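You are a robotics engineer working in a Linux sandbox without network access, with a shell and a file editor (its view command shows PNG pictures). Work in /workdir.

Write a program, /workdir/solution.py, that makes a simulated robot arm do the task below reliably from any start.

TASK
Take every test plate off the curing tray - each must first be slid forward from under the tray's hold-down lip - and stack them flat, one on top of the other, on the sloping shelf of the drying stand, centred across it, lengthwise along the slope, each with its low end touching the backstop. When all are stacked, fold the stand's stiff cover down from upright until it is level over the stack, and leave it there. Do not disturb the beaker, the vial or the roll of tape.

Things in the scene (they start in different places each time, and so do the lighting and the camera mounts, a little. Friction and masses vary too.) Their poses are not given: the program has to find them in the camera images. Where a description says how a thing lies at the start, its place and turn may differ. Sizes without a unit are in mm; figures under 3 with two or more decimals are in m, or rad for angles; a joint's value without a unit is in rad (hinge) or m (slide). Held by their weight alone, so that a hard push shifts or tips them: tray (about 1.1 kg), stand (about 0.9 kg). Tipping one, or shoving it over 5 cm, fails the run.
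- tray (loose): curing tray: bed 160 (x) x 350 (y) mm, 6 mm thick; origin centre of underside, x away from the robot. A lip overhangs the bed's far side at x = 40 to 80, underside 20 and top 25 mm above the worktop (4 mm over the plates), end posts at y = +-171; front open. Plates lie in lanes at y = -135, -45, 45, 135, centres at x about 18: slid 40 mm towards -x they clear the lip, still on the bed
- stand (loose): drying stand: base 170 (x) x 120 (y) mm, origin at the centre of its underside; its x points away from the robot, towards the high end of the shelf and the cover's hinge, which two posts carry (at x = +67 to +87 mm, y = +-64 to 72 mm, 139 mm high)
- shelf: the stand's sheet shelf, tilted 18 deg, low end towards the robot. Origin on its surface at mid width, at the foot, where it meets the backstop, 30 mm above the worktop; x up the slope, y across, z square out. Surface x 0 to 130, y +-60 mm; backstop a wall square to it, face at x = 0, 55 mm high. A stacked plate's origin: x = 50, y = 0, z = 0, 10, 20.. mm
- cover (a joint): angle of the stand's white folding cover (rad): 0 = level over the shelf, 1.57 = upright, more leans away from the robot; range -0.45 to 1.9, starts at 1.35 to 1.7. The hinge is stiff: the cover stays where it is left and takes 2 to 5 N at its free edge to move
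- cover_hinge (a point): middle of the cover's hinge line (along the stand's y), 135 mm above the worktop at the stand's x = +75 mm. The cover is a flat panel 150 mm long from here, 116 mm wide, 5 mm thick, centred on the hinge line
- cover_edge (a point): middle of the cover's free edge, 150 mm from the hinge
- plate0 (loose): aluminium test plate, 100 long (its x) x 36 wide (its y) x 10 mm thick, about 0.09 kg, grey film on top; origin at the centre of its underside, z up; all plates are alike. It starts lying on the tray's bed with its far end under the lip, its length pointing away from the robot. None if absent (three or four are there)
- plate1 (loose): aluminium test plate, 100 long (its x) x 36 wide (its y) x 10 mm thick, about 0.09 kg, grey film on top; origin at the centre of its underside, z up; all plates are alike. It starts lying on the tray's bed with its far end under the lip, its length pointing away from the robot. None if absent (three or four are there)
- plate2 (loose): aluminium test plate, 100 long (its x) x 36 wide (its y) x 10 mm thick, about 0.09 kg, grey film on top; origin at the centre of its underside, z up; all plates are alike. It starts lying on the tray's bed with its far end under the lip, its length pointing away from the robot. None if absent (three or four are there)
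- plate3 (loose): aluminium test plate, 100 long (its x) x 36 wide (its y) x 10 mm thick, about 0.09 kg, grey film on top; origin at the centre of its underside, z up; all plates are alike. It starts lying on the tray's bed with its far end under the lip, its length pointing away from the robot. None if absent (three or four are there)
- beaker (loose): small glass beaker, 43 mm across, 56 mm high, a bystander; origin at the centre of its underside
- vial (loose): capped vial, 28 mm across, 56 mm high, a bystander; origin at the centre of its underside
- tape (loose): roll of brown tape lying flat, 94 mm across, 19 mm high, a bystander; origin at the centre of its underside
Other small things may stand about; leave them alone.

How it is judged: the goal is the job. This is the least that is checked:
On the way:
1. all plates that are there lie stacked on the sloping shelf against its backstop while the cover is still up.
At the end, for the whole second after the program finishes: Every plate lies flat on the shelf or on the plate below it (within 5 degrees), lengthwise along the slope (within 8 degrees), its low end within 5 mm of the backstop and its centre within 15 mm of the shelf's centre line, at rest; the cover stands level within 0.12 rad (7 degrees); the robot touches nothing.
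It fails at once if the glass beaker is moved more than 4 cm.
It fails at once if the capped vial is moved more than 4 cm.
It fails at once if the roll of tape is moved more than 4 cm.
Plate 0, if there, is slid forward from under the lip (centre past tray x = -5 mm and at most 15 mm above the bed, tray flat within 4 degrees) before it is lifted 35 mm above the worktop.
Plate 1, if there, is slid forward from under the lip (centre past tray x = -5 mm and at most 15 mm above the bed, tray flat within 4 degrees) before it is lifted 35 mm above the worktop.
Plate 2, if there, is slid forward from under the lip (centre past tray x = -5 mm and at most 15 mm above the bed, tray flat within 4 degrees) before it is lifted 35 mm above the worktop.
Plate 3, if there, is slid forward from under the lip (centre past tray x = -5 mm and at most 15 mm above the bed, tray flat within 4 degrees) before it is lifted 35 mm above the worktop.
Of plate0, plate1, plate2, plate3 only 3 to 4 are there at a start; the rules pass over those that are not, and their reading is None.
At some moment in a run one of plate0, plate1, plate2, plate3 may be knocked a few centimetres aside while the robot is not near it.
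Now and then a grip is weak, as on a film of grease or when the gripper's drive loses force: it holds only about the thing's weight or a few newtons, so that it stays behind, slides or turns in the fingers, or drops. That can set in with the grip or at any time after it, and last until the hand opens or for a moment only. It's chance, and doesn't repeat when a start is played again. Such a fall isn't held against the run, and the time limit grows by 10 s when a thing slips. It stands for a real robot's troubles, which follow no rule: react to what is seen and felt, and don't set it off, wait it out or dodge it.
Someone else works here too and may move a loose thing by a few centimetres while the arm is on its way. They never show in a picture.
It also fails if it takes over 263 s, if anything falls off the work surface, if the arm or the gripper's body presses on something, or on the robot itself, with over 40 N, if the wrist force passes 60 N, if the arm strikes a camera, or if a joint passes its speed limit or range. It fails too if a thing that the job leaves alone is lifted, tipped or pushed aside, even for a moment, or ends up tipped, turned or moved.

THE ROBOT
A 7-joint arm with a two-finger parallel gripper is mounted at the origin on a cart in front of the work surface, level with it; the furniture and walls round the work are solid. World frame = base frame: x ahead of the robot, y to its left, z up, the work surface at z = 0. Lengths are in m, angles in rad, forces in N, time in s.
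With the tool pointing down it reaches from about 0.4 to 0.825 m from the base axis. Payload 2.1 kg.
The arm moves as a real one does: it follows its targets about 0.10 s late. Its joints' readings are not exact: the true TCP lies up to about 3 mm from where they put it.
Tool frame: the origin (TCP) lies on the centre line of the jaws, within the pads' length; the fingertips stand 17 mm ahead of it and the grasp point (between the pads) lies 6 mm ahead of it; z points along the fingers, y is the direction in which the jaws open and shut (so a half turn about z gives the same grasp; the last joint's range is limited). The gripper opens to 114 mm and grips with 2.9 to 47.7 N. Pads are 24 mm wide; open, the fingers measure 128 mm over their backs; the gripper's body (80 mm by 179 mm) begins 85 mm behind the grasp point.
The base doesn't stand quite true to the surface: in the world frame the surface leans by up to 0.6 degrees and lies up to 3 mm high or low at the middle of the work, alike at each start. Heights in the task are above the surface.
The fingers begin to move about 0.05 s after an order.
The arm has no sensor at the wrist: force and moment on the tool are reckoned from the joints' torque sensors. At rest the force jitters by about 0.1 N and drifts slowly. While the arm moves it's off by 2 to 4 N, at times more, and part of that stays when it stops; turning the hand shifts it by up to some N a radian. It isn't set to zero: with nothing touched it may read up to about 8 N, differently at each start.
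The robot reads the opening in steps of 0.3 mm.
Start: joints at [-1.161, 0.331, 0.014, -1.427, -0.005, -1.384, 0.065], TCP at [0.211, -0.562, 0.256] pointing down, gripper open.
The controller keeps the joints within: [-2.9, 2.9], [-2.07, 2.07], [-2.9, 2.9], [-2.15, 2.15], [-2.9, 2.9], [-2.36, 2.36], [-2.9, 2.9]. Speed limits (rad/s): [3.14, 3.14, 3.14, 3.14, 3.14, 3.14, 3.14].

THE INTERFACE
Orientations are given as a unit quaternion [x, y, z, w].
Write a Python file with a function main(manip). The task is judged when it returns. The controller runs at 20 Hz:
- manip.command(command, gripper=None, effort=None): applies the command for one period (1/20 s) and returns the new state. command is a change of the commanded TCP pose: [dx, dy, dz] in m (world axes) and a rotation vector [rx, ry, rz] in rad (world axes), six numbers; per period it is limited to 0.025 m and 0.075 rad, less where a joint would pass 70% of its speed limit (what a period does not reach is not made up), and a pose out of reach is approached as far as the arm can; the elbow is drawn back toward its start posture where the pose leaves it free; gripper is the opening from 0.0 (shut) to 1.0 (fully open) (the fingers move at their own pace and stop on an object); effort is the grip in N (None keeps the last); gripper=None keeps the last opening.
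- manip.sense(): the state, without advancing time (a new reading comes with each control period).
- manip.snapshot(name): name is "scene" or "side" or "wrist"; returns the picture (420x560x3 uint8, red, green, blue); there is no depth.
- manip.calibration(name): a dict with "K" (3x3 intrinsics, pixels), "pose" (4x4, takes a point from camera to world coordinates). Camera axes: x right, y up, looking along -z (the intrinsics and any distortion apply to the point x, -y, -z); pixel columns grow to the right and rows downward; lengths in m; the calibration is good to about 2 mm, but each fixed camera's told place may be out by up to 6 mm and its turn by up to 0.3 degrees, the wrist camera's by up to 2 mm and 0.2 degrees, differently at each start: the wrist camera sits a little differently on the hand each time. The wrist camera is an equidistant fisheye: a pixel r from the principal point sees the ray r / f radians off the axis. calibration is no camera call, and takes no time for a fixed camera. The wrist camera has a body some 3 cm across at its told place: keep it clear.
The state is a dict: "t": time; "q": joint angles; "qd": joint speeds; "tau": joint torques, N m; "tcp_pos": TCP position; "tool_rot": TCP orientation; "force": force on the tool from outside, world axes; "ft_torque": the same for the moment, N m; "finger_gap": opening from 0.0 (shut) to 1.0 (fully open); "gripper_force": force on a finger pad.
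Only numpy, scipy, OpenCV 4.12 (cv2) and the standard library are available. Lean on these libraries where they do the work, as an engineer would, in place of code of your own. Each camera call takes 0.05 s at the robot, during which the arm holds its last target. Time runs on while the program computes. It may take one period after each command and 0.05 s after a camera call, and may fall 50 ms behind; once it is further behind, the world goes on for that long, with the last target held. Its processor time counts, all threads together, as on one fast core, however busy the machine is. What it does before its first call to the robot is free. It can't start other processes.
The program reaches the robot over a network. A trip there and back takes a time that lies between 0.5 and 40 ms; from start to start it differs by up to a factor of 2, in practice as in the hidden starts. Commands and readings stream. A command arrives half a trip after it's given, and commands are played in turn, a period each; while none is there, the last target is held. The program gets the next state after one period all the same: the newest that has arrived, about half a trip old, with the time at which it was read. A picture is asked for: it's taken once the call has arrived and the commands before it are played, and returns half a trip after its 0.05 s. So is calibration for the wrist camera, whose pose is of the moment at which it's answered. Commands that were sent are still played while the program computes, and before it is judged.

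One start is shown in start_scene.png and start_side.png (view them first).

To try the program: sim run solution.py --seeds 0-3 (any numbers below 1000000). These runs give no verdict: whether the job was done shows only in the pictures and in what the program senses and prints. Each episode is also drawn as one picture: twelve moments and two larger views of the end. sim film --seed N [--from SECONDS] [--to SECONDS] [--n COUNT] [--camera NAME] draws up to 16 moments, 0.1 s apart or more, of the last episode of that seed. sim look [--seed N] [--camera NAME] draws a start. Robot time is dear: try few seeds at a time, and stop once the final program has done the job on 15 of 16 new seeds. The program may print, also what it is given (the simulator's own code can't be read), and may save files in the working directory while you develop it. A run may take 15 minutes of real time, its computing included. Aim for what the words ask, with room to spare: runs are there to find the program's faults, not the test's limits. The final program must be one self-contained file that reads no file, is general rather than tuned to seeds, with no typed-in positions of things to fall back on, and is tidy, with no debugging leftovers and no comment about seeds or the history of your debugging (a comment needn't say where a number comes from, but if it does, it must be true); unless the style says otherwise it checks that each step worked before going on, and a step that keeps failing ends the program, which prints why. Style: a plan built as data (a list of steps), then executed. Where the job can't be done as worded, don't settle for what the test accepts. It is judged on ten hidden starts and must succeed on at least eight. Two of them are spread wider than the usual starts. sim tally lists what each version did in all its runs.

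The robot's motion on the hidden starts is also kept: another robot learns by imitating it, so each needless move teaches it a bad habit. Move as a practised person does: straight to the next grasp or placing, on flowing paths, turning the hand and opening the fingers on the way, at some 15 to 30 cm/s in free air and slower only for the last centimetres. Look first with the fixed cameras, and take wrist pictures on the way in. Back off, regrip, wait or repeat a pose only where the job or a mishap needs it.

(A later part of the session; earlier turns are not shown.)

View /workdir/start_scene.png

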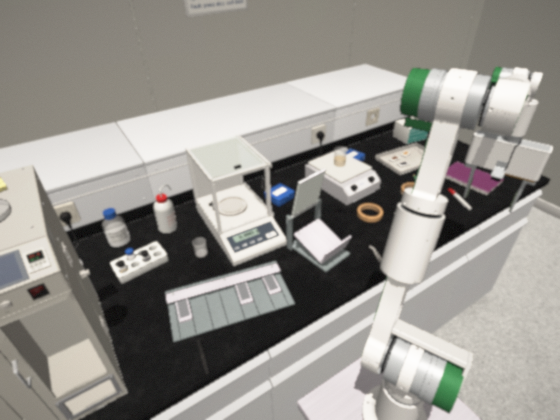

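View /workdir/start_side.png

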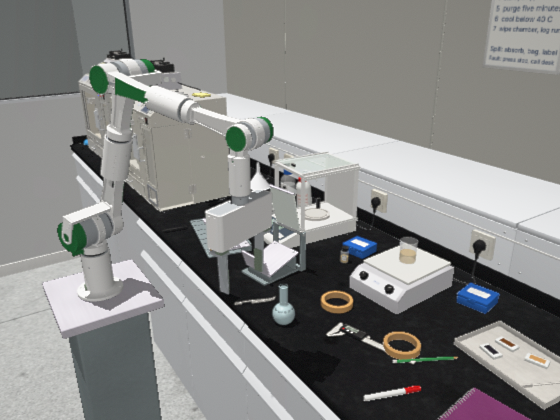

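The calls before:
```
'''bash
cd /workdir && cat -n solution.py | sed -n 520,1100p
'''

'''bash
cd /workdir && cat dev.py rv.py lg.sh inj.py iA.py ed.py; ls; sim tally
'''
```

```text
   520	        self.goal = self.pose
   521	        self.goals.clear()
   522	
   523	    def trim(self, speed):
   524	        """A correction for the hand being off its goal, beyond what its lateness explains."""
   525	        if len(self.goals) < 5:
   526	            return 0.0
   527	        pose = self.pose
   528	        trail = np.array([np.r_[pose[:3, 3] - goal[:3, 3], turn_between(goal, pose)] for _, goal in self.goals])
   529	        times = [t for t, _ in self.goals]
   530	        lateness = np.linspace(0.09, 0.11, 3) if speed <= SLOW else np.linspace(0.07, 0.14, 8)
   531	        errors = np.array([np.interp(self.state["t"] - lateness, times, column) for column in trail.T]).T
   532	        sizes = np.linalg.norm(errors * (1, 1, 1, 0.2, 0.2, 0.2), axis=1)
   533	        # At speed, small errors are passing ones and are left alone.
   534	        gain = 0.12 if speed <= SLOW else 0.1 * np.clip(sizes.min() / (4 * MM) - 1, 0.05, 1)
   535	        return gain * errors[sizes.argmin()]
   536	
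   537	    def bumped(self):
   538	        load = np.linalg.norm(np.array(self.forces)[-2:] - np.median(self.forces, axis=0), axis=1)
   539	        return load[-1] > 18 and load[-1] > load[0] + 1
   540	
   541	    def follow(self, route, until=None, blur=7, touching=False):
   542	        """Flow along the Ways that route() gives, asking for them anew after each look.
   543	
   544	        The corners are rounded over blur periods. Returns True if until() ended the move early.
   545	        """
   546	        start, ways = self.goal, route()
   547	
   548	        def coordinates(ways):
   549	            return np.array([np.r_[pose[:3, 3], turn_between(start, pose)] for pose in [start] + [w.pose for w in ways]])
   550	
   551	        points = wanted = coordinates(ways)
   552	        legs = np.diff(points, axis=0)
   553	        durations = np.maximum(np.linalg.norm(legs[:, :3], axis=1) / [w.speed for w in ways],
   554	                               np.linalg.norm(legs[:, 3:], axis=1) / TURN_RATE) + 1e-4
   555	        knots = np.r_[0, np.cumsum(durations)]
   556	        window = np.hanning(blur + 2)[1:-1]
   557	        delays = np.arange(blur) * PERIOD
   558	        end = knots[-1] + delays[-1]
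   559	        clock, passed = 0.0, 0
   560	        while clock < end or np.abs(wanted - points)[-1, :3].max() > 0.3 * MM:
   561	            change = wanted - points
   562	            shift = np.linalg.norm(change[passed + 1 - len(points):, :3], axis=1).max()
   563	            points = points + change * min(0.4, 7 * MM / (shift + 1e-9))
   564	            urgent = end - clock < 1.2
   565	            clock += PERIOD * (np.clip(1.3 - shift / 0.015, 0.2, 1) if urgent else 1)
   566	            here = [np.average(np.interp(clock - delays, knots, column), weights=window) for column in points.T]
   567	            goal = frame(*here[:3])
   568	            goal[:3, :3] = rotmat(here[3:]) @ start[:3, :3]
   569	            self.send(goal, 0.0 if touching else self.trim(ways[min(passed, len(ways) - 1)].speed))
   570	            if until and until():
   571	                self.halt()
   572	                return True
   573	            if self.bumped():
   574	                self.halt()
   575	                raise Mishap("the hand met something on its way")
   576	            while passed < len(ways) and clock >= knots[passed + 1] + delays[-1] / 2:
   577	                way = ways[passed]
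   578	                passed += 1
   579	                if way.opening is not None:
   580	                    self.opening = way.opening
   581	                if way.look:
   582	                    way.look()
   583	                    ways = route()
   584	                    wanted = coordinates(ways)
   585	        return False
   586	
   587	    def move(self, *ways, **options):
   588	        return self.follow(lambda: ways, **options)
   589	
   590	    def set_fingers(self, opening):
   591	        """Move the fingers until they arrive or stop on something."""
   592	        self.opening = opening
   593	        for period in range(25):
   594	            gap = self.gap
   595	            self.hold(1)
   596	            if abs(self.gap - opening) < 4 * MM or (period >= 3 and abs(self.gap - gap) < 0.4 * MM):
   597	                return
   598	
   599	    def fixed_view(self, name):
   600	        calibration = self.manip.calibration(name)
   601	        return View(self.manip.snapshot(name), calibration["K"], calibration["pose"])
   602	
   603	    def wrist_view(self):
   604	        """A wrist picture, and the hand's pose at the start of the period that it takes."""
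   605	        before, t = self.pose, self.state["t"]
   606	        image = self.manip.snapshot("wrist")
   607	        self.state = self.manip.sense()
   608	        self.goals.append((self.state["t"], self.goal))
   609	        took = max(self.state["t"] - t, PERIOD)
   610	        self.trip = min(self.trip, took - PERIOD)
   611	        hand, swept = (blend(before, self.pose, (self.trip + share * EXPOSURE) / took) for share in (-0.2, 0.8))
   612	        half = self.gap / 2 / MM
   613	        parts = [box((-40, 40), (-90, 90), (130, 220))]
   614	        for side in (-1, 1):
   615	            parts += [box((-12, 12), sorted((side * half, side * (half + 8))), (0, 60)),
   616	                      box((-15, 15), sorted((side * (half + 2), side * (half + 14))), (60, 130))]
   617	        return View(image, self.intrinsics, hand @ self.mount, True, placed(hand, parts), swept @ self.mount), hand
   618	
   619	    def spheres(self, opening, held=None):
   620	        """Rows of (x, y, z, radius) that enclose the hand and a held plate, with a margin."""
   621	        finger = opening / 2 / MM + 3.5
   622	        rows = [(x, y, z, 8) for x in (-9, 0, 9) for y in (-finger, finger) for z in (8, 18, 30, 45, 60, 75)]
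   623	        rows += [(x, y, z, 25) for x in (-25, 25) for y in range(-75, 76, 30) for z in (113, 150)]
   624	        rows += [(*self.mount[:3, 3] / MM, 31)]
   625	        if held is not None:
   626	            rows += [(*apply(held, (x * MM, y * MM, 5 * MM)) / MM, 5) for x in range(-50, 51, 10) for y in (-18, 18)]
   627	        return np.array(rows) * MM
   628	
   629	
   630	def intrusion(poses, spheres, solids):
   631	    """How deep the spheres reach into the solids, for each pose; negative if they stay clear."""
   632	    poses = np.array(poses)
   633	    points = np.einsum("nij,kj->nki", poses[:, :3, :3], spheres[:, :3]) + poses[:, None, :3, 3]
   634	    depth = np.full(len(poses), -np.inf)
   635	    for centre, half in solids:
   636	        outside = np.abs(apply(inv(centre), points)) - half
   637	        gap = np.linalg.norm(np.maximum(outside, 0), axis=2) + np.minimum(outside.max(2), 0)
   638	        depth = np.maximum(depth, (spheres[:, 3] - gap).max(1))
   639	    return depth
   640	
   641	
   642	def stretch(hand):
   643	    """Distance from the shoulder to the wrist."""
   644	    return np.linalg.norm(apply(hand, WRIST) - SHOULDER)
   645	
   646	
   647	# --------------------------------------------------------------------- world
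   648	
   649	@dataclass(eq=False)
   650	class Plate:
   651	    """A plate that is still to be stacked."""
   652	    pose: np.ndarray
   653	    flat: bool = True       # it lies flat on the tray's bed
   654	    certain: bool = True    # it has been seen from close by
   655	
   656	
   657	def seat(level):
   658	    """A stacked plate's pose in the shelf's frame."""
   659	    return frame(LENGTH / 2, 0, level * THICK)
   660	
   661	
   662	def facing(pose, direction):
   663	    """The plate's pose, turned half round if its x axis points against the direction."""
   664	    return pose if pose[:3, 0] @ direction >= 0 else pose @ frame(yaw=np.pi)
   665	
   666	
   667	class World:
   668	    """What is known of the tray, the stand and the plates."""
   669	
   670	    def __init__(self, view):
   671	        self.tray, self.stand = (self._find(view, *thing) for thing in (("tray", TRAY), ("stand", STAND)))
   672	        self.cover = cover_angle(view, self.stand, np.arange(1.3, 1.8, 0.05))
   673	        if self.cover is None:
   674	            raise Mishap("the scene camera does not show the cover upright")
   675	        lip = placed(self.tray, TRAY.solids)
   676	        support = np.array([max(refine(view, PLATE, self.tray @ lane @ frame(x), FLAT, lip, (2, 1.5, 1.5)).support
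   677	                                for x in span(6 * MM, 3 * MM)) for lane in LANES])
   678	        taken = support >= min(0.55, np.sort(support)[1])   # three plates at least are there
   679	        self.loose = [Plate(self.tray @ lane, certain=False) for lane, there in zip(LANES, taken) if there]
   680	        self.spare_lanes = [lane for lane, there in zip(LANES, taken) if not there]
   681	        self.stacked = 0
   682	        self.missing = 0    # plates whose place is not known
   683	        self.stack_in_doubt = False
   684	        self.held = None    # pose of the gripped plate in the hand's frame
   685	
   686	    @staticmethod
   687	    def _find(view, name, shape):
   688	        fit = find_anywhere(view, shape)
   689	        if fit.support < 0.4:
   690	            raise Mishap(f"the scene camera does not show the {name}")
   691	        return fit.pose
   692	
   693	    @property
   694	    def shelf(self):
   695	        return self.stand @ SHELF
   696	
   697	    @property
   698	    def tray_side(self):
   699	        """1 if the tray is to the stand's left, else -1."""
   700	        return np.sign(apply(inv(self.stand), self.tray[:3, 3])[1])
   701	
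   702	    def on_tray(self, pose):
   703	        return (np.abs(apply(inv(self.tray), pose[:3, 3])) < (0.1, 0.19, 0.04)).all()
   704	
   705	    def on_stand(self, pose):
   706	        x, y, z = apply(inv(self.shelf), pose[:3, 3])
   707	        return -0.01 < x < 0.14 and abs(y) < 0.075 and z > -0.01
   708	
   709	    def stand_solids(self):
   710	        return placed(self.stand, STAND.solids) + placed(cover_pose(self.stand, self.cover), COVER.solids)
   711	
   712	    def fixtures(self):
   713	        return self.stand_solids() + placed(self.tray, TRAY.solids + LIP_POSTS)
   714	
   715	    def obstacles(self, but=None):
   716	        """Everything known that the hand can strike."""
   717	        plates = [p.pose for p in self.loose if p is not but] + [self.shelf @ seat(i) for i in range(self.stacked)]
   718	        worktop = box((-600, 600), (-600, 600), (-100, 0), self.tray)
   719	        return self.fixtures() + [worktop] + [solid for pose in plates for solid in placed(pose, PLATE.solids)]
   720	
   721	    def carried(self, hand):
   722	        return [] if self.held is None else placed(hand @ self.held, PLATE.solids)
   723	
   724	    def see_tray(self, view):
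   725	        pose = follow_fixture(view, TRAY, self.tray, self.stand_solids())
   726	        if pose is not None:
   727	            for plate in self.loose:
   728	                if self.on_tray(plate.pose):
   729	                    plate.pose = pose @ inv(self.tray) @ plate.pose
   730	            self.tray = pose
   731	        return pose is not None
   732	
   733	    def see_stand(self, view, others=()):
   734	        others = list(others) + placed(cover_pose(self.stand, self.cover), COVER.solids)
   735	        for level in range(self.stacked):
   736	            others += placed(self.shelf @ seat(level), PLATE.solids)
   737	        pose = follow_fixture(view, STAND, self.stand, others)
   738	        if pose is not None:
   739	            for plate in self.loose:
   740	                if self.on_stand(plate.pose):
   741	                    plate.pose = pose @ inv(self.stand) @ plate.pose
   742	            self.stand = pose
   743	        return pose is not None
   744	
   745	    def see_cover(self, view, reach):
   746	        angle = cover_angle(view, self.stand, self.cover + span(reach, 0.05))
   747	        if angle is not None:
   748	            self.cover = angle
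   749	        return angle is not None
   750	
   751	    def see_plate(self, view, plate):
   752	        """Update a loose plate's pose. False if it should show but does not, there or near."""
   753	        others = self.fixtures()
   754	        if not in_sight(view, plate.pose, others):
   755	            return True
   756	        pose = steadied(plate.pose, self.tray @ frame(z=BED)) if plate.flat else plate.pose
   757	        taken = [other.pose for other in self.loose if other is not plate]
   758	        if self.stacked and not self.on_stand(pose):
   759	            taken.append(self.shelf @ seat(self.stacked - 1))
   760	        for reach, turn, slack, keep in (((0.012, 0.008), 0.14, FLAT if plate.flat else UNKNOWN, 1),
   761	                                         ((0.066, 0.066), 0.91, UNKNOWN, 4)):
   762	            for fit in plates_near(view, pose, reach, turn, slack, others, keep):
   763	                if not overlaps(view, fit.pose, taken):
   764	                    plate.pose, plate.flat = self.settled(view, fit)
   765	                    plate.certain = True
   766	                    return True
   767	        return False
   768	
   769	    def settled(self, view, fit):
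   770	        """A fitted plate's pose, laid flat on what is under it if that fits, and whether that is the bed."""
   771	        on_bed = (np.abs(apply(inv(self.tray), fit.pose[:3, 3])) < (0.08, 0.175, 0.02)).all()
   772	        if self.on_stand(fit.pose):
   773	            level, slack = self.shelf @ seat(self.seating(fit.pose)[0]), ON_SHELF
   774	        else:
   775	            level, slack = self.tray @ frame(z=BED * on_bed), FLAT
   776	        local = inv(level) @ fit.pose
   777	        if tilt_of(local) < 0.15 and abs(local[2, 3]) < 9 * MM:
   778	            flat = refine(view, PLATE, steadied(fit.pose, level), slack, self.fixtures())
   779	            if plate_score(flat) > plate_score(fit) - 0.15:
   780	                return flat.pose, on_bed
   781	        return fit.pose, False
   782	
   783	    def see_loose(self, view):
   784	        """Update the loose plates; returns those that have gone from where they were."""
   785	        return [plate for plate in self.loose if not self.see_plate(view, plate)]
   786	
   787	    def see_spare_lanes(self, view):
   788	        """Add a plate that the scene camera missed."""
   789	        for lane in list(self.spare_lanes):
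   790	            fits = plates_near(view, self.tray @ lane, (0.012, 0.008), 0.14, FLAT, self.fixtures())
   791	            if fits and not overlaps(view, fits[0].pose, [plate.pose for plate in self.loose]):
   792	                self.loose.append(Plate(fits[0].pose))
   793	                self.spare_lanes = []
   794	
   795	    def seating(self, pose):
   796	        """The level of a plate on the shelf, and whether it lies there as it should."""
   797	        local = inv(self.shelf) @ facing(pose, self.shelf[:3, 0])
< truncated lines 279-317 >
...36	        gone = self.see_loose(view)
   837	        for plate in list(self.loose):
   838	            if plate in gone or (shelf_shows and self.on_stand(plate.pose)):
   839	                self.lose(plate)
   840	        if not (self.missing or self.stack_in_doubt):
   841	            return True
   842	        if self.stack_in_doubt and not shelf_shows:
   843	            return False
   844	        found = self.unknown_plates(view, hand)
   845	        seated = [plate for plate in found if self.on_stand(plate.pose) and self.seating(plate.pose)[1]]
   846	        strays = [plate for plate in found if plate not in seated]
   847	        if seated:
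   848	            stacked = self.seating(seated[0].pose)[0] + 1
   849	        elif shelf_shows:   # what is left of the stack is hidden under a stray plate
   850	            heights = [apply(inv(self.shelf), plate.pose[:3, 3])[2] for plate in strays if self.on_stand(plate.pose)]
   851	            stacked = min(self.stacked, int((max(heights, default=0.0) + 7 * MM) / THICK))
   852	        else:
   853	            stacked = self.stacked
   854	        astray = self.missing + self.stacked - stacked
   855	        if not 0 <= astray <= len(strays):
   856	            return False
   857	        self.loose += strays[:astray]
   858	        self.stacked, self.missing = stacked, 0
   859	        self.stack_in_doubt = bool(stacked and shelf_shows and not seated)
   860	        return True
   861	
   862	
   863	# --------------------------------------------------------------------- steps
   864	
   865	class Grasp(NamedTuple):
   866	    hand: np.ndarray
   867	    opening: float
   868	    blocked: bool       # a finger has no room beside the plate
   869	    cost: float
   870	
   871	
   872	class Job:
   873	    """The steps of the task."""
   874	
   875	    HOVER = 68 * MM     # height over the shelf that clears the backstop
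   876	    OPEN = 58 * MM
   877	
   878	    def __init__(self, manip):
   879	        self.arm = Arm(manip)
   880	        self.world = World(self.arm.fixed_view("scene"))
   881	        self.carrying = False   # the gripped plate is free to be lifted
   882	        self.folded = False
   883	
   884	    # Paths.
   885	
   886	    def way_out(self):
   887	        """The pose, above the present one, from which the hand is free to travel."""
   888	        hand, world = self.arm.goal, self.world
   889	        if world.on_stand(hand):
   890	            height = apply(inv(world.shelf), hand[:3, 3])[2]
   891	            return frame(*world.shelf[:3, 2] * max(0.0, self.HOVER - height)) @ hand
   892	        return frame(z=max(0.0, 40 * MM - apply(inv(world.tray), hand[:3, 3])[2])) @ hand
   893	
   894	    def way_between(self, start, end, but=None):
   895	        """A pose on an arc that keeps the hand clear of the stand, near enough to its end to see that."""
   896	        spheres = self.arm.spheres(self.OPEN, self.world.held) + (0, 0, 0, 4 * MM)
   897	        obstacles = self.world.obstacles(but)
   898	        middle = blend(start, end, 0.5 if start[2, 3] > 0.2 else max(0.5, 1 - 0.125 / (distance(start, end) + MM)))
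   899	        if start[2, 3] < 0.15:
   900	            middle[2, 3] += 0.7 * (max(start[2, 3], end[2, 3]) - middle[2, 3])
   901	        options = []
   902	        for back, up in ((0, 0), (0, 0.02), (0.025, 0.02), (0.05, 0.04), (0.08, 0.07), (0.1, 0.12)):
   903	            via = frame(*-back * self.world.stand[:2, 0], up) @ middle
   904	            path = [blend(a, b, share) for a, b in ((start, via), (end, via)) for share in (0.15, 0.3, 0.5, 0.7, 1)]
   905	            options.append((intrusion(path, spheres, obstacles).max(), via))
   906	            if options[-1][0] <= 0:
   907	                break
   908	        return min(options, key=lambda option: option[0])[1]
   909	
   910	    def lean(self):
   911	        """How far to lean the hand away from the robot on a plate, to reach a near stand with ease."""
   912	        camera, stand = self.arm.spheres(WIDTH)[-1:], self.world.stand_solids()
   913	        best = 0.0
   914	        for lean in np.arange(0, 0.21, 0.02):
   915	            hand = self.world.shelf @ frame(4 * MM) @ seat(self.world.stacked) @ frame(rise=-lean)
   916	            if intrusion([hand], camera, stand)[0] > -3 * MM:
   917	                break
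   918	            best = lean
   919	            if stretch(hand) > FOLDED:
   920	                break
   921	        return best
   922	
   923	    def grasp_on(self, plate):
   924	        """The grasp that takes a plate nearest its middle with the fingers clear."""
   925	        outward = np.r_[plate.pose[:2, 3], 0] / np.linalg.norm(plate.pose[:2, 3])
   926	        pose = facing(plate.pose, outward)
   927	        obstacles = self.world.obstacles(plate)
   928	        usual = self.lean()
   929	        options = []
   930	        for opening, narrow in ((self.OPEN, 0), (48 * MM, 6), (42 * MM, 16)):
   931	            choices = list(itertools.product((0, -4, -8, -14, 14, -22, 22, -32, 32), (0, 2), (usual, -0.25), (0, np.pi)))
   932	            choices = [c for c in choices if c[3] == 0 or pose[:3, 0] @ outward < 0.6]
   933	            hands = [pose @ frame(yaw=flip) @ frame(x * MM, 0, (3.5 + up) * MM + PAD_HALF * np.sin(abs(lean)), rise=-lean)
   934	                     for x, up, lean, flip in choices]
   935	            depths = intrusion(hands, self.arm.spheres(opening), obstacles)
   936	            for (x, up, lean, flip), hand, depth in zip(choices, hands, depths):
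   937	                cost = narrow + abs(x) + 4 * up + 15 * (lean != usual) + flip + 20 * max(0, depth / MM)
   938	                options.append(Grasp(hand, opening, depth > 3.5 * MM, cost))
   939	            if min(option.cost for option in options) < 6:
   940	                break
   941	        return min(options, key=lambda option: option.cost)
   942	
   943	    # Looks.
   944	
   945	    def look_at_plates(self, plate, last):
   946	        """The loose plates and what they lie on. Only the last look on the way in must show the plate."""
   947	        world = self.world
   948	        view, _ = self.arm.wrist_view()
   949	        if world.on_stand(plate.pose) or not last:
   950	            world.see_stand(view)
   951	        if not world.on_stand(plate.pose):
   952	            world.see_tray(view)
   953	        gone = world.see_loose(view)
   954	        if not gone:
   955	            world.see_spare_lanes(view)
   956	        if last and plate in gone:
   957	            raise Mishap("the plate is not where it was")
   958	
   959	    def check_stack(self, view, hand):
   960	        """See that the top plate is still seated; a doubt from a moving picture is settled by a still one."""
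   961	        world = self.world
   962	        if world.stacked and world.stack_is_neat(view, world.carried(hand)) is False:
   963	            self.arm.hold(4)
   964	            view, hand = self.arm.wrist_view()
   965	            world.see_stand(view, world.carried(hand))
   966	            if world.stack_is_neat(view, world.carried(hand)) is False:
   967	                raise Mishap("the stack has been disturbed")
   968	
   969	    def see_held(self, view, hand):
   970	        """Measure the gripped plate in the hand; returns how far it has slid there."""
   971	        world = self.world
   972	        fits = plates_near(view.riding(), hand @ world.held, (0.016, 0.004), 0.0, IN_HAND, ())
   973	        if not fits:
   974	            raise Mishap("the plate has slipped in the fingers")
   975	        change = inv(world.held) @ inv(hand) @ fits[0].pose
   976	        world.held = world.held @ change
   977	        return np.linalg.norm(change[:3, 3])
   978	
   979	    def check_hold(self, plate):
   980	        """See that the plate, held as it is, can be laid on the stack."""
   981	        world = self.world
   982	        laying = world.shelf @ seat(world.stacked) @ inv(world.held)
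   983	        fouls = intrusion([laying], self.arm.spheres(self.OPEN), world.stand_solids())[0] > 4 * MM
   984	        if fouls or tilt_of(world.held) > 0.3:
   985	            raise Mishap("the plate sits too awkwardly in the fingers to be laid")
   986	        if any(world.on_stand(other.pose) for other in world.loose if other is not plate):
   987	            raise Mishap("another plate lies in the way on the shelf")
   988	
   989	    def look_at_stand(self, plate):
   990	        """With a plate in hand: the stand, the stack on it and the plate."""
   991	        view, hand = self.arm.wrist_view()
   992	        if self.see_held(view, hand) > 15 * MM:
   993	            raise Mishap("the plate is slipping in the fingers")
   994	        self.world.see_stand(view, self.world.carried(hand))
   995	        self.check_stack(view, hand)
   996	        self.check_hold(plate)
   997	
   998	    # Steps for a plate.
   999	
  1000	    def ways_in(self, start, target, plate, nearby):
  1001	        """The way from a free pose down to a hand pose at a plate, with looks at the plate."""
  1002	        glance, look = (partial(self.look_at_plates, plate, last) for last in (False, True))
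  1003	        # Coming in from a little nearer the robot keeps the fingers from hiding the plate.
  1004	        back, high = (0.0, 72 * MM) if self.world.on_stand(plate.pose) else (20 * MM, 60 * MM)
  1005	        above = target @ frame(-back, 0, high)
  1006	        down = [Way(target @ frame(-0.65 * back, 0, 42 * MM), NEAR, look),
  1007	                Way(target @ frame(z=16 * MM), NEAR), Way(target, SLOW)]
  1008	        if nearby:
  1009	            return [Way(start, 0.18)] + down
  1010	        if start[2, 3] > 0.2:
  1011	            overview = frame(*-0.02 * target[:2, 0], 0.08) @ above
  1012	            return [Way(self.way_between(start, overview, plate), FREE), Way(overview, FREE, glance), Way(above, 0.2)] + down
  1013	        return [Way(start, 0.18), Way(self.way_between(start, above, plate), FREE, glance), Way(above, 0.22)] + down
  1014	
  1015	    def reach(self, plate):
  1016	        """Bring the open fingers down on either side of a plate."""
  1017	        arm, start, grasp = self.arm, self.way_out(), None
  1018	        nearby = np.linalg.norm((start - plate.pose)[:2, 3]) < 0.06
  1019	
  1020	        def route():
  1021	            nonlocal grasp
  1022	            grasp = self.grasp_on(plate)
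  1023	            arm.opening = grasp.opening
  1024	            return self.ways_in(start, grasp.hand @ frame(z=25 * MM * grasp.blocked), plate, nearby)
  1025	
  1026	        def touched():
  1027	            return arm.state["gripper_force"] > 1.5 and arm.felt[2] > 1.5 and distance(arm.pose, grasp.hand) < 0.04
  1028	
  1029	        if arm.follow(route, until=touched):
  1030	            if apply(inv(grasp.hand), arm.pose[:3, 3])[2] > 3 * MM:
  1031	                raise Mishap("a finger landed on something")
  1032	            arm.move(Way(arm.goal @ frame(z=2.5 * MM), SLOW), blur=3, touching=True)
  1033	        if grasp.blocked:
  1034	            raise NoRoom("there is no room for a finger beside the plate")
  1035	
  1036	    def make_room(self, plate):
  1037	        """Press the fingertips on a hemmed-in plate and draw it away from its neighbour."""
  1038	        arm, world = self.arm, self.world
  1039	        obstacles = world.obstacles(plate)
  1040	        pose = facing(plate.pose, plate.pose[:3, 3] * (1, 1, 0))
  1041	        beside = np.array([(x, 0, THICK / 2 + 2 * MM, 0) for x in span(0.04, 0.01)])
  1042	        crowding = [intrusion([pose @ frame(y=side * (WIDTH / 2 + d)) for d in (4 * MM, 10 * MM)], beside, obstacles).sum()
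  1043	                    for side in (-1, 1)]
  1044	        side = (-1, 1)[np.argmin(crowding)]
  1045	        backs = [pose @ frame(x, 0, THICK) for x in (0, -0.01, -0.02, 0.02)]
  1046	        top = backs[np.argmin(np.maximum(intrusion(backs, arm.spheres(0), obstacles), 0))]
  1047	        arm.opening = 0.0
  1048	        arm.move(Way(top @ frame(z=20 * MM), NEAR), Way(top @ frame(z=5 * MM), SLOW))
  1049	        unloaded = np.mean(list(arm.forces)[-6:], axis=0)
  1050	
  1051	        def pressing():
  1052	            return (arm.state["force"] - unloaded) @ top[:3, 2]
  1053	
  1054	        if not arm.move(Way(top @ frame(z=-5 * MM), CREEP), until=lambda: pressing() > 4, blur=2):
  1055	            raise Mishap("the fingertips did not meet the plate")
  1056	        for _ in range(20):
  1057	            arm.send(arm.goal @ frame(0, side * 0.75 * MM, np.clip(pressing() - 8, -8, 8) * 0.03 * MM))
  1058	        arm.hold(2)
  1059	        arm.move(Way(arm.goal @ frame(-15 * MM, 0, 35 * MM), NEAR, opening=self.OPEN))
  1060	
  1061	    def grip(self, plate):
  1062	        arm = self.arm
  1063	        arm.effort = GRIP
  1064	        arm.set_fingers(0.0)
  1065	        if not arm.has_plate:
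  1066	            raise Mishap(f"the fingers closed to {arm.gap / MM:.0f} mm, not on a plate's width")
  1067	        local = inv(arm.pose) @ facing(plate.pose, arm.pose[:3, 0])
  1068	        self.world.held = frame(local[0, 3], 0, local[2, 3], rise=np.arcsin(local[2, 0]))
  1069	
  1070	    def slide_out(self, plate):
  1071	        """Draw the plate along the bed until it is clear of the lip."""
  1072	        arm, world = self.arm, self.world
  1073	
  1074	        def margin(hand):
  1075	            local = inv(world.tray) @ hand @ world.held
  1076	            return min(LIP_X - apply(local, PLATE_CORNERS)[:, 0].max(), -10 * MM - local[0, 3])
  1077	
  1078	        under_lip = world.on_tray(plate.pose) and apply(inv(world.tray), plate.pose[:3, 3])[2] < BED + THICK / 2
  1079	        if under_lip and margin(arm.pose) < 8 * MM:
  1080	            shift = world.tray[:3, :3] @ (margin(arm.pose) - 12 * MM, 0, 0.5 * MM)
  1081	            arm.move(Way(frame(*shift) @ arm.goal, 0.09), blur=5, touching=True)
  1082	            view, hand = arm.wrist_view()
  1083	            slid = self.see_held(view, hand)
  1084	            plate.pose = hand @ world.held
  1085	            if slid > 7 * MM or margin(hand) < 2 * MM:
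  1086	                raise Mishap("the plate stayed behind on the bed")
  1087	        self.carrying = True
  1088	
  1089	    def lay(self, plate):
  1090	        """Carry the plate over the backstop and lower it on to the stack."""
  1091	        arm, world = self.arm, self.world
  1092	        self.check_hold(plate)
  1093	        start, look = self.way_out(), partial(self.look_at_stand, plate)
  1094	        from_shelf, unseen_stack, risen = world.on_stand(plate.pose), world.stack_in_doubt, False
  1095	
  1096	        def over_seat(gap, height):
  1097	            return world.shelf @ frame(gap, 0, height) @ seat(world.stacked) @ inv(world.held)
  1098	
  1099	        def height():
  1100	            return (inv(world.shelf @ seat(world.stacked)) @ arm.pose @ world.held)[2, 3]
```

```text
import sys,os,pickle,time,traceback,numpy as np
sys.path.insert(0,'/workdir');sys.dont_write_bytecode=True
import solution as S
from scipy.spatial.transform import Rotation
np.set_printoptions(precision=1,suppress=True,linewidth=200)
def show(T): return np.r_[T[:3,3]*1000,np.degrees(Rotation.from_matrix(T[:3,:3]).as_euler('xyz'))]
def main(m,inject=None):
    R=dict(views=[],ticks=[],log=[]);J={}
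    def now(): return J['arm'].state['t'] if 'arm' in J else 0
    def L(*a): R['log'].append('%.2f '%now()+' '.join(str(x) for x in a))
    def wrap(o,n,post,pre=None):
        f=getattr(o,n)
        def g(*a,**k):
            if pre:pre(*a,**k)
            t=time.process_time();r=f(*a,**k);post(r,time.process_time()-t,*a,**k);return r
        g.__name__=n;setattr(o,n,g)
    wrap(S.Arm,'__init__',lambda r,dt,s,m:J.update(arm=s))
    def vi(r,dt,s,im,K,pose,fe=False,bl=(),sw=None):
        w=J.get('w');R['views'].append(dict(t=now(),a=(im,K,pose,fe,bl,sw),hand=J['arm'].pose,w=pickle.dumps(w.__dict__) if w else None));L('view',len(R['views'])-1)
    wrap(S.View,'__init__',vi)
    def wi(r,dt,s,v): J['w']=s;L('world',show(s.tray),show(s.stand),round(s.cover,3),len(s.loose),round(dt,2))
    wrap(S.World,'__init__',wi)
    wrap(S.Arm,'send',lambda r,dt,s,*a,**k:R['ticks'].append((s.state,s.goal,s.pose)))
    wrap(S.World,'see_tray',lambda r,dt,s,*a:L('  tray',r,show(s.tray),int(dt*1e3)))
    wrap(S.World,'see_stand',lambda r,dt,s,*a:L('  stand',r,show(s.stand),int(dt*1e3)))
    wrap(S.World,'see_cover',lambda r,dt,s,*a:L('  cover',r,round(s.cover,3),int(dt*1e3)))
    wrap(S.World,'see_plate',lambda r,dt,s,v,p:L('  plate',r,p.flat,show(S.inv(s.tray)@p.pose),int(dt*1e3)))
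    wrap(S.World,'seating',lambda r,dt,s,p:L('  seating',r,show(S.inv(s.shelf)@p)))
    wrap(S.World,'stack_is_neat',lambda r,dt,s,*a:L('  neat',r,int(dt*1e3)))
    wrap(S.World,'recount',lambda r,dt,s,*a:L('  recount',r,s.stacked,s.missing,s.stack_in_doubt,[show(p.pose) for p in s.loose],int(dt*1e3)))
    wrap(S.Job,'see_held',lambda r,dt,s,*a:L('  held',show(s.world.held),int(dt*1e3)))
    wrap(S.Job,'grasp_on',lambda r,dt,s,p:L('  grasp',show(S.inv(p.pose)@r[0]),r[1:],int(dt*1e3)))
    def post(n):
        def f(r,dt,s,p):
            if n=='grip':L('  gripped',show(s.world.held))
            if n=='lay':L('  landed',show(S.inv(s.world.shelf)@s.arm.pose@s.world.held),s.arm.felt)
        return f
    for n in 'make_room reach grip slide_out lay push_home let_go search_for fold withdraw'.split():
        wrap(S.Job,n,post(n),lambda s,p,n=n:L(n.upper()))
    if inject: inject(S,J,L)
    S.print=lambda *a:(L('##',*a),print(*a))
    try: S.main(m)
    except Exception: traceback.print_exc(file=sys.stdout)
    finally:
        k='r%d'%os.getpid();print(k);pickle.dump(R,open('/workdir/d/%s.pkl'%k,'wb'));open('/workdir/d/%s.txt'%k,'w').write('\n'.join(R['log'])+'\n')
import sys,pickle,cv2,numpy as np
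from solution import *
np.set_printoptions(precision=1,suppress=True,linewidth=200)
def show(T): return np.r_[T[:3,3]*1000,np.degrees(Rotation.from_matrix(T[:3,:3]).as_euler('xyz'))]
def load(k): return pickle.load(open('d/%s.pkl'%k,'rb'))
def world(R,i):
    w=World.__new__(World);w.__dict__.update(pickle.loads(R['views'][i]['w']));return w
if __name__=='__main__':
    R=load(sys.argv[1])
    if sys.argv[2]=='t':
        for s,g,p in R['ticks']:
            if float(sys.argv[3])<=s['t']<=float(sys.argv[4]): print('%.2f'%s['t'],show(g),(p[:3,3]-g[:3,3])*1e3,s['force'],round(s['finger_gap']*114,1),round(s['gripper_force'],1),s['q'][[0,3]].round(2).tolist())
    else:
        im=[]
        for i in sys.argv[2:]:
            x=R['views'][int(i)]['a'][0].copy();cv2.putText(x,i,(5,410),0,.8,(255,0,0),2);im.append(x)
        while len(im)%3:im.append(im[0]*0)
        cv2.imwrite('t.png',np.vstack([np.hstack(im[i:i+3]) for i in range(0,len(im),3)])[:,:,::-1])
awk -v a=$2 -v b=$3 '$1>a && $1<b' d/$1.txt | grep -v -E "tray True|plate True True|stand True|SLIDE|neat None" | sed 's/np\.//g; s/array//g; s/  */ /g' | cut -c1-230
import sys;sys.path.insert(0,'/workdir');sys.dont_write_bytecode=True
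import dev,numpy as np
def make(script):
    def inject(S,J,L):
        st=dict(n=0,cur=None,open=0,done=set());seat0=S.seat
        lay,push,send,neat=S.Job.lay,S.Job.push_home,S.Arm.send,S.World.stack_is_neat
        def lay2(s,p):
            k=s.world.stacked;st['cur']=script.get(k) if k not in st['done'] else None;st['done'].add(k)
            c=st['cur']
            if c: S.print('INJECT',k,c)
            if c and c[0]=='knock':
                def seat(l):
                    return seat0(l)@S.frame(c[1]*1e-3,c[2]*1e-3,0,c[3]) if sys._getframe(1).f_code.co_name in('over_seat',) else seat0(l)
                S.seat=seat
            try: lay(s,p)
            except S.Mishap: st['cur']=None;raise
            finally: S.seat=seat0
        def push2(s,p):
            c=st['cur'];st['cur']=None
            if c and c[0]=='knock':
                s.arm.set_fingers(s.OPEN);s.world.held=None;s.world.stacked+=1;s.world.loose.remove(p);s.carrying=False;return
            push(s,p)
        def send2(a,*x,**k):
            c=st['cur']
            if c and c[0]=='drop' and abs(S.apply(S.inv(J['w'].stand),a.pose[:3,3])[1])<c[1]*1e-3: st['cur']=None;st['open']=2
            o=a.opening
            if st['open']: st['open']-=1;a.opening=.040
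            send(a,*x,**k);a.opening=o
        lay2.__name__='lay';push2.__name__='push_home'
        S.Job.lay,S.Job.push_home,S.Arm.send=lay2,push2,send2
    return lambda m:dev.main(m,inject)
import sys;sys.path.insert(0,'/workdir')
import inj
main=inj.make({0:('drop',170),1:('drop',60),2:('drop',20),3:('drop',130)})
def edit(*pairs):
    s=open('/workdir/solution.py').read()
    for a,b in pairs:
        assert s.count(a)==1,(s.count(a),a)
        s=s.replace(a,b)
    open('/workdir/solution.py','w').write(s)
cap.py
d
dev.py
ed.py
ex1.py
ex2.py
ex3.py
iA.py
iB.py
iC.py
iD.py
inj.py
lg.sh
m_scene.png
m_side.png
m_wrist.png
mont.py
ov.py
pics
rv.py
solution.py
start_scene.png
start_side.png
t.png
t1.png
t1.py
tm.py
top.py
tv.py
v.py
v10.py
v11.py
v12.py
v13.py
v2.py
v3.py
v4.py
v5.py
v6.py
v7.py
v8.py
v9.py
vis.py
z.png
version 1, cap.py: 2 runs, on seeds 0-1; peak wrist force 0 N, highest fall 0 mm, largest shift of a thing to be left alone 0 mm
version 2, cap.py: 10 runs, on seeds 2-11; peak wrist force 0 N, highest fall 0 mm, largest shift of a thing to be left alone 0 mm
version 3, ex1.py: 1 runs, on seeds 0; peak wrist force 3 N, highest fall 0 mm, largest shift of a thing to be left alone 0 mm
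version 4, ex2.py: 1 runs, on seeds 0; peak wrist force 11 N, highest fall 0 mm, largest shift of a thing to be left alone 0 mm
version 5, ex3.py: 1 runs, on seeds 0; peak wrist force 1 N, highest fall 0 mm, largest shift of a thing to be left alone 0 mm
version 6, dev.py: 13 runs, on seeds 0-12; peak wrist force 17 N, highest fall 0 mm, largest shift of a thing to be left alone 10 mm
version 7, iA.py: 3 runs, on seeds 10-11; peak wrist force 24 N, highest fall 73 mm, largest shift of a thing to be left alone 1 mm
version 8, iB.py: 2 runs, on seeds 9; peak wrist force 31 N, highest fall 6 mm, largest shift of a thing to be left alone 0 mm
version 9, iC.py: 1 runs, on seeds 12; peak wrist force 16 N, highest fall 4 mm, largest shift of a thing to be left alone 0 mm
version 10, iC.py: 1 runs, on seeds 11; peak wrist force 10 N, highest fall 1 mm, largest shift of a thing to be left alone 0 mm
version 11, iD.py: 1 runs, on seeds 8; peak wrist force 10 N, highest fall 78 mm, largest shift of a thing to be left alone 0 mm
The program as it stands hasn't run.
```

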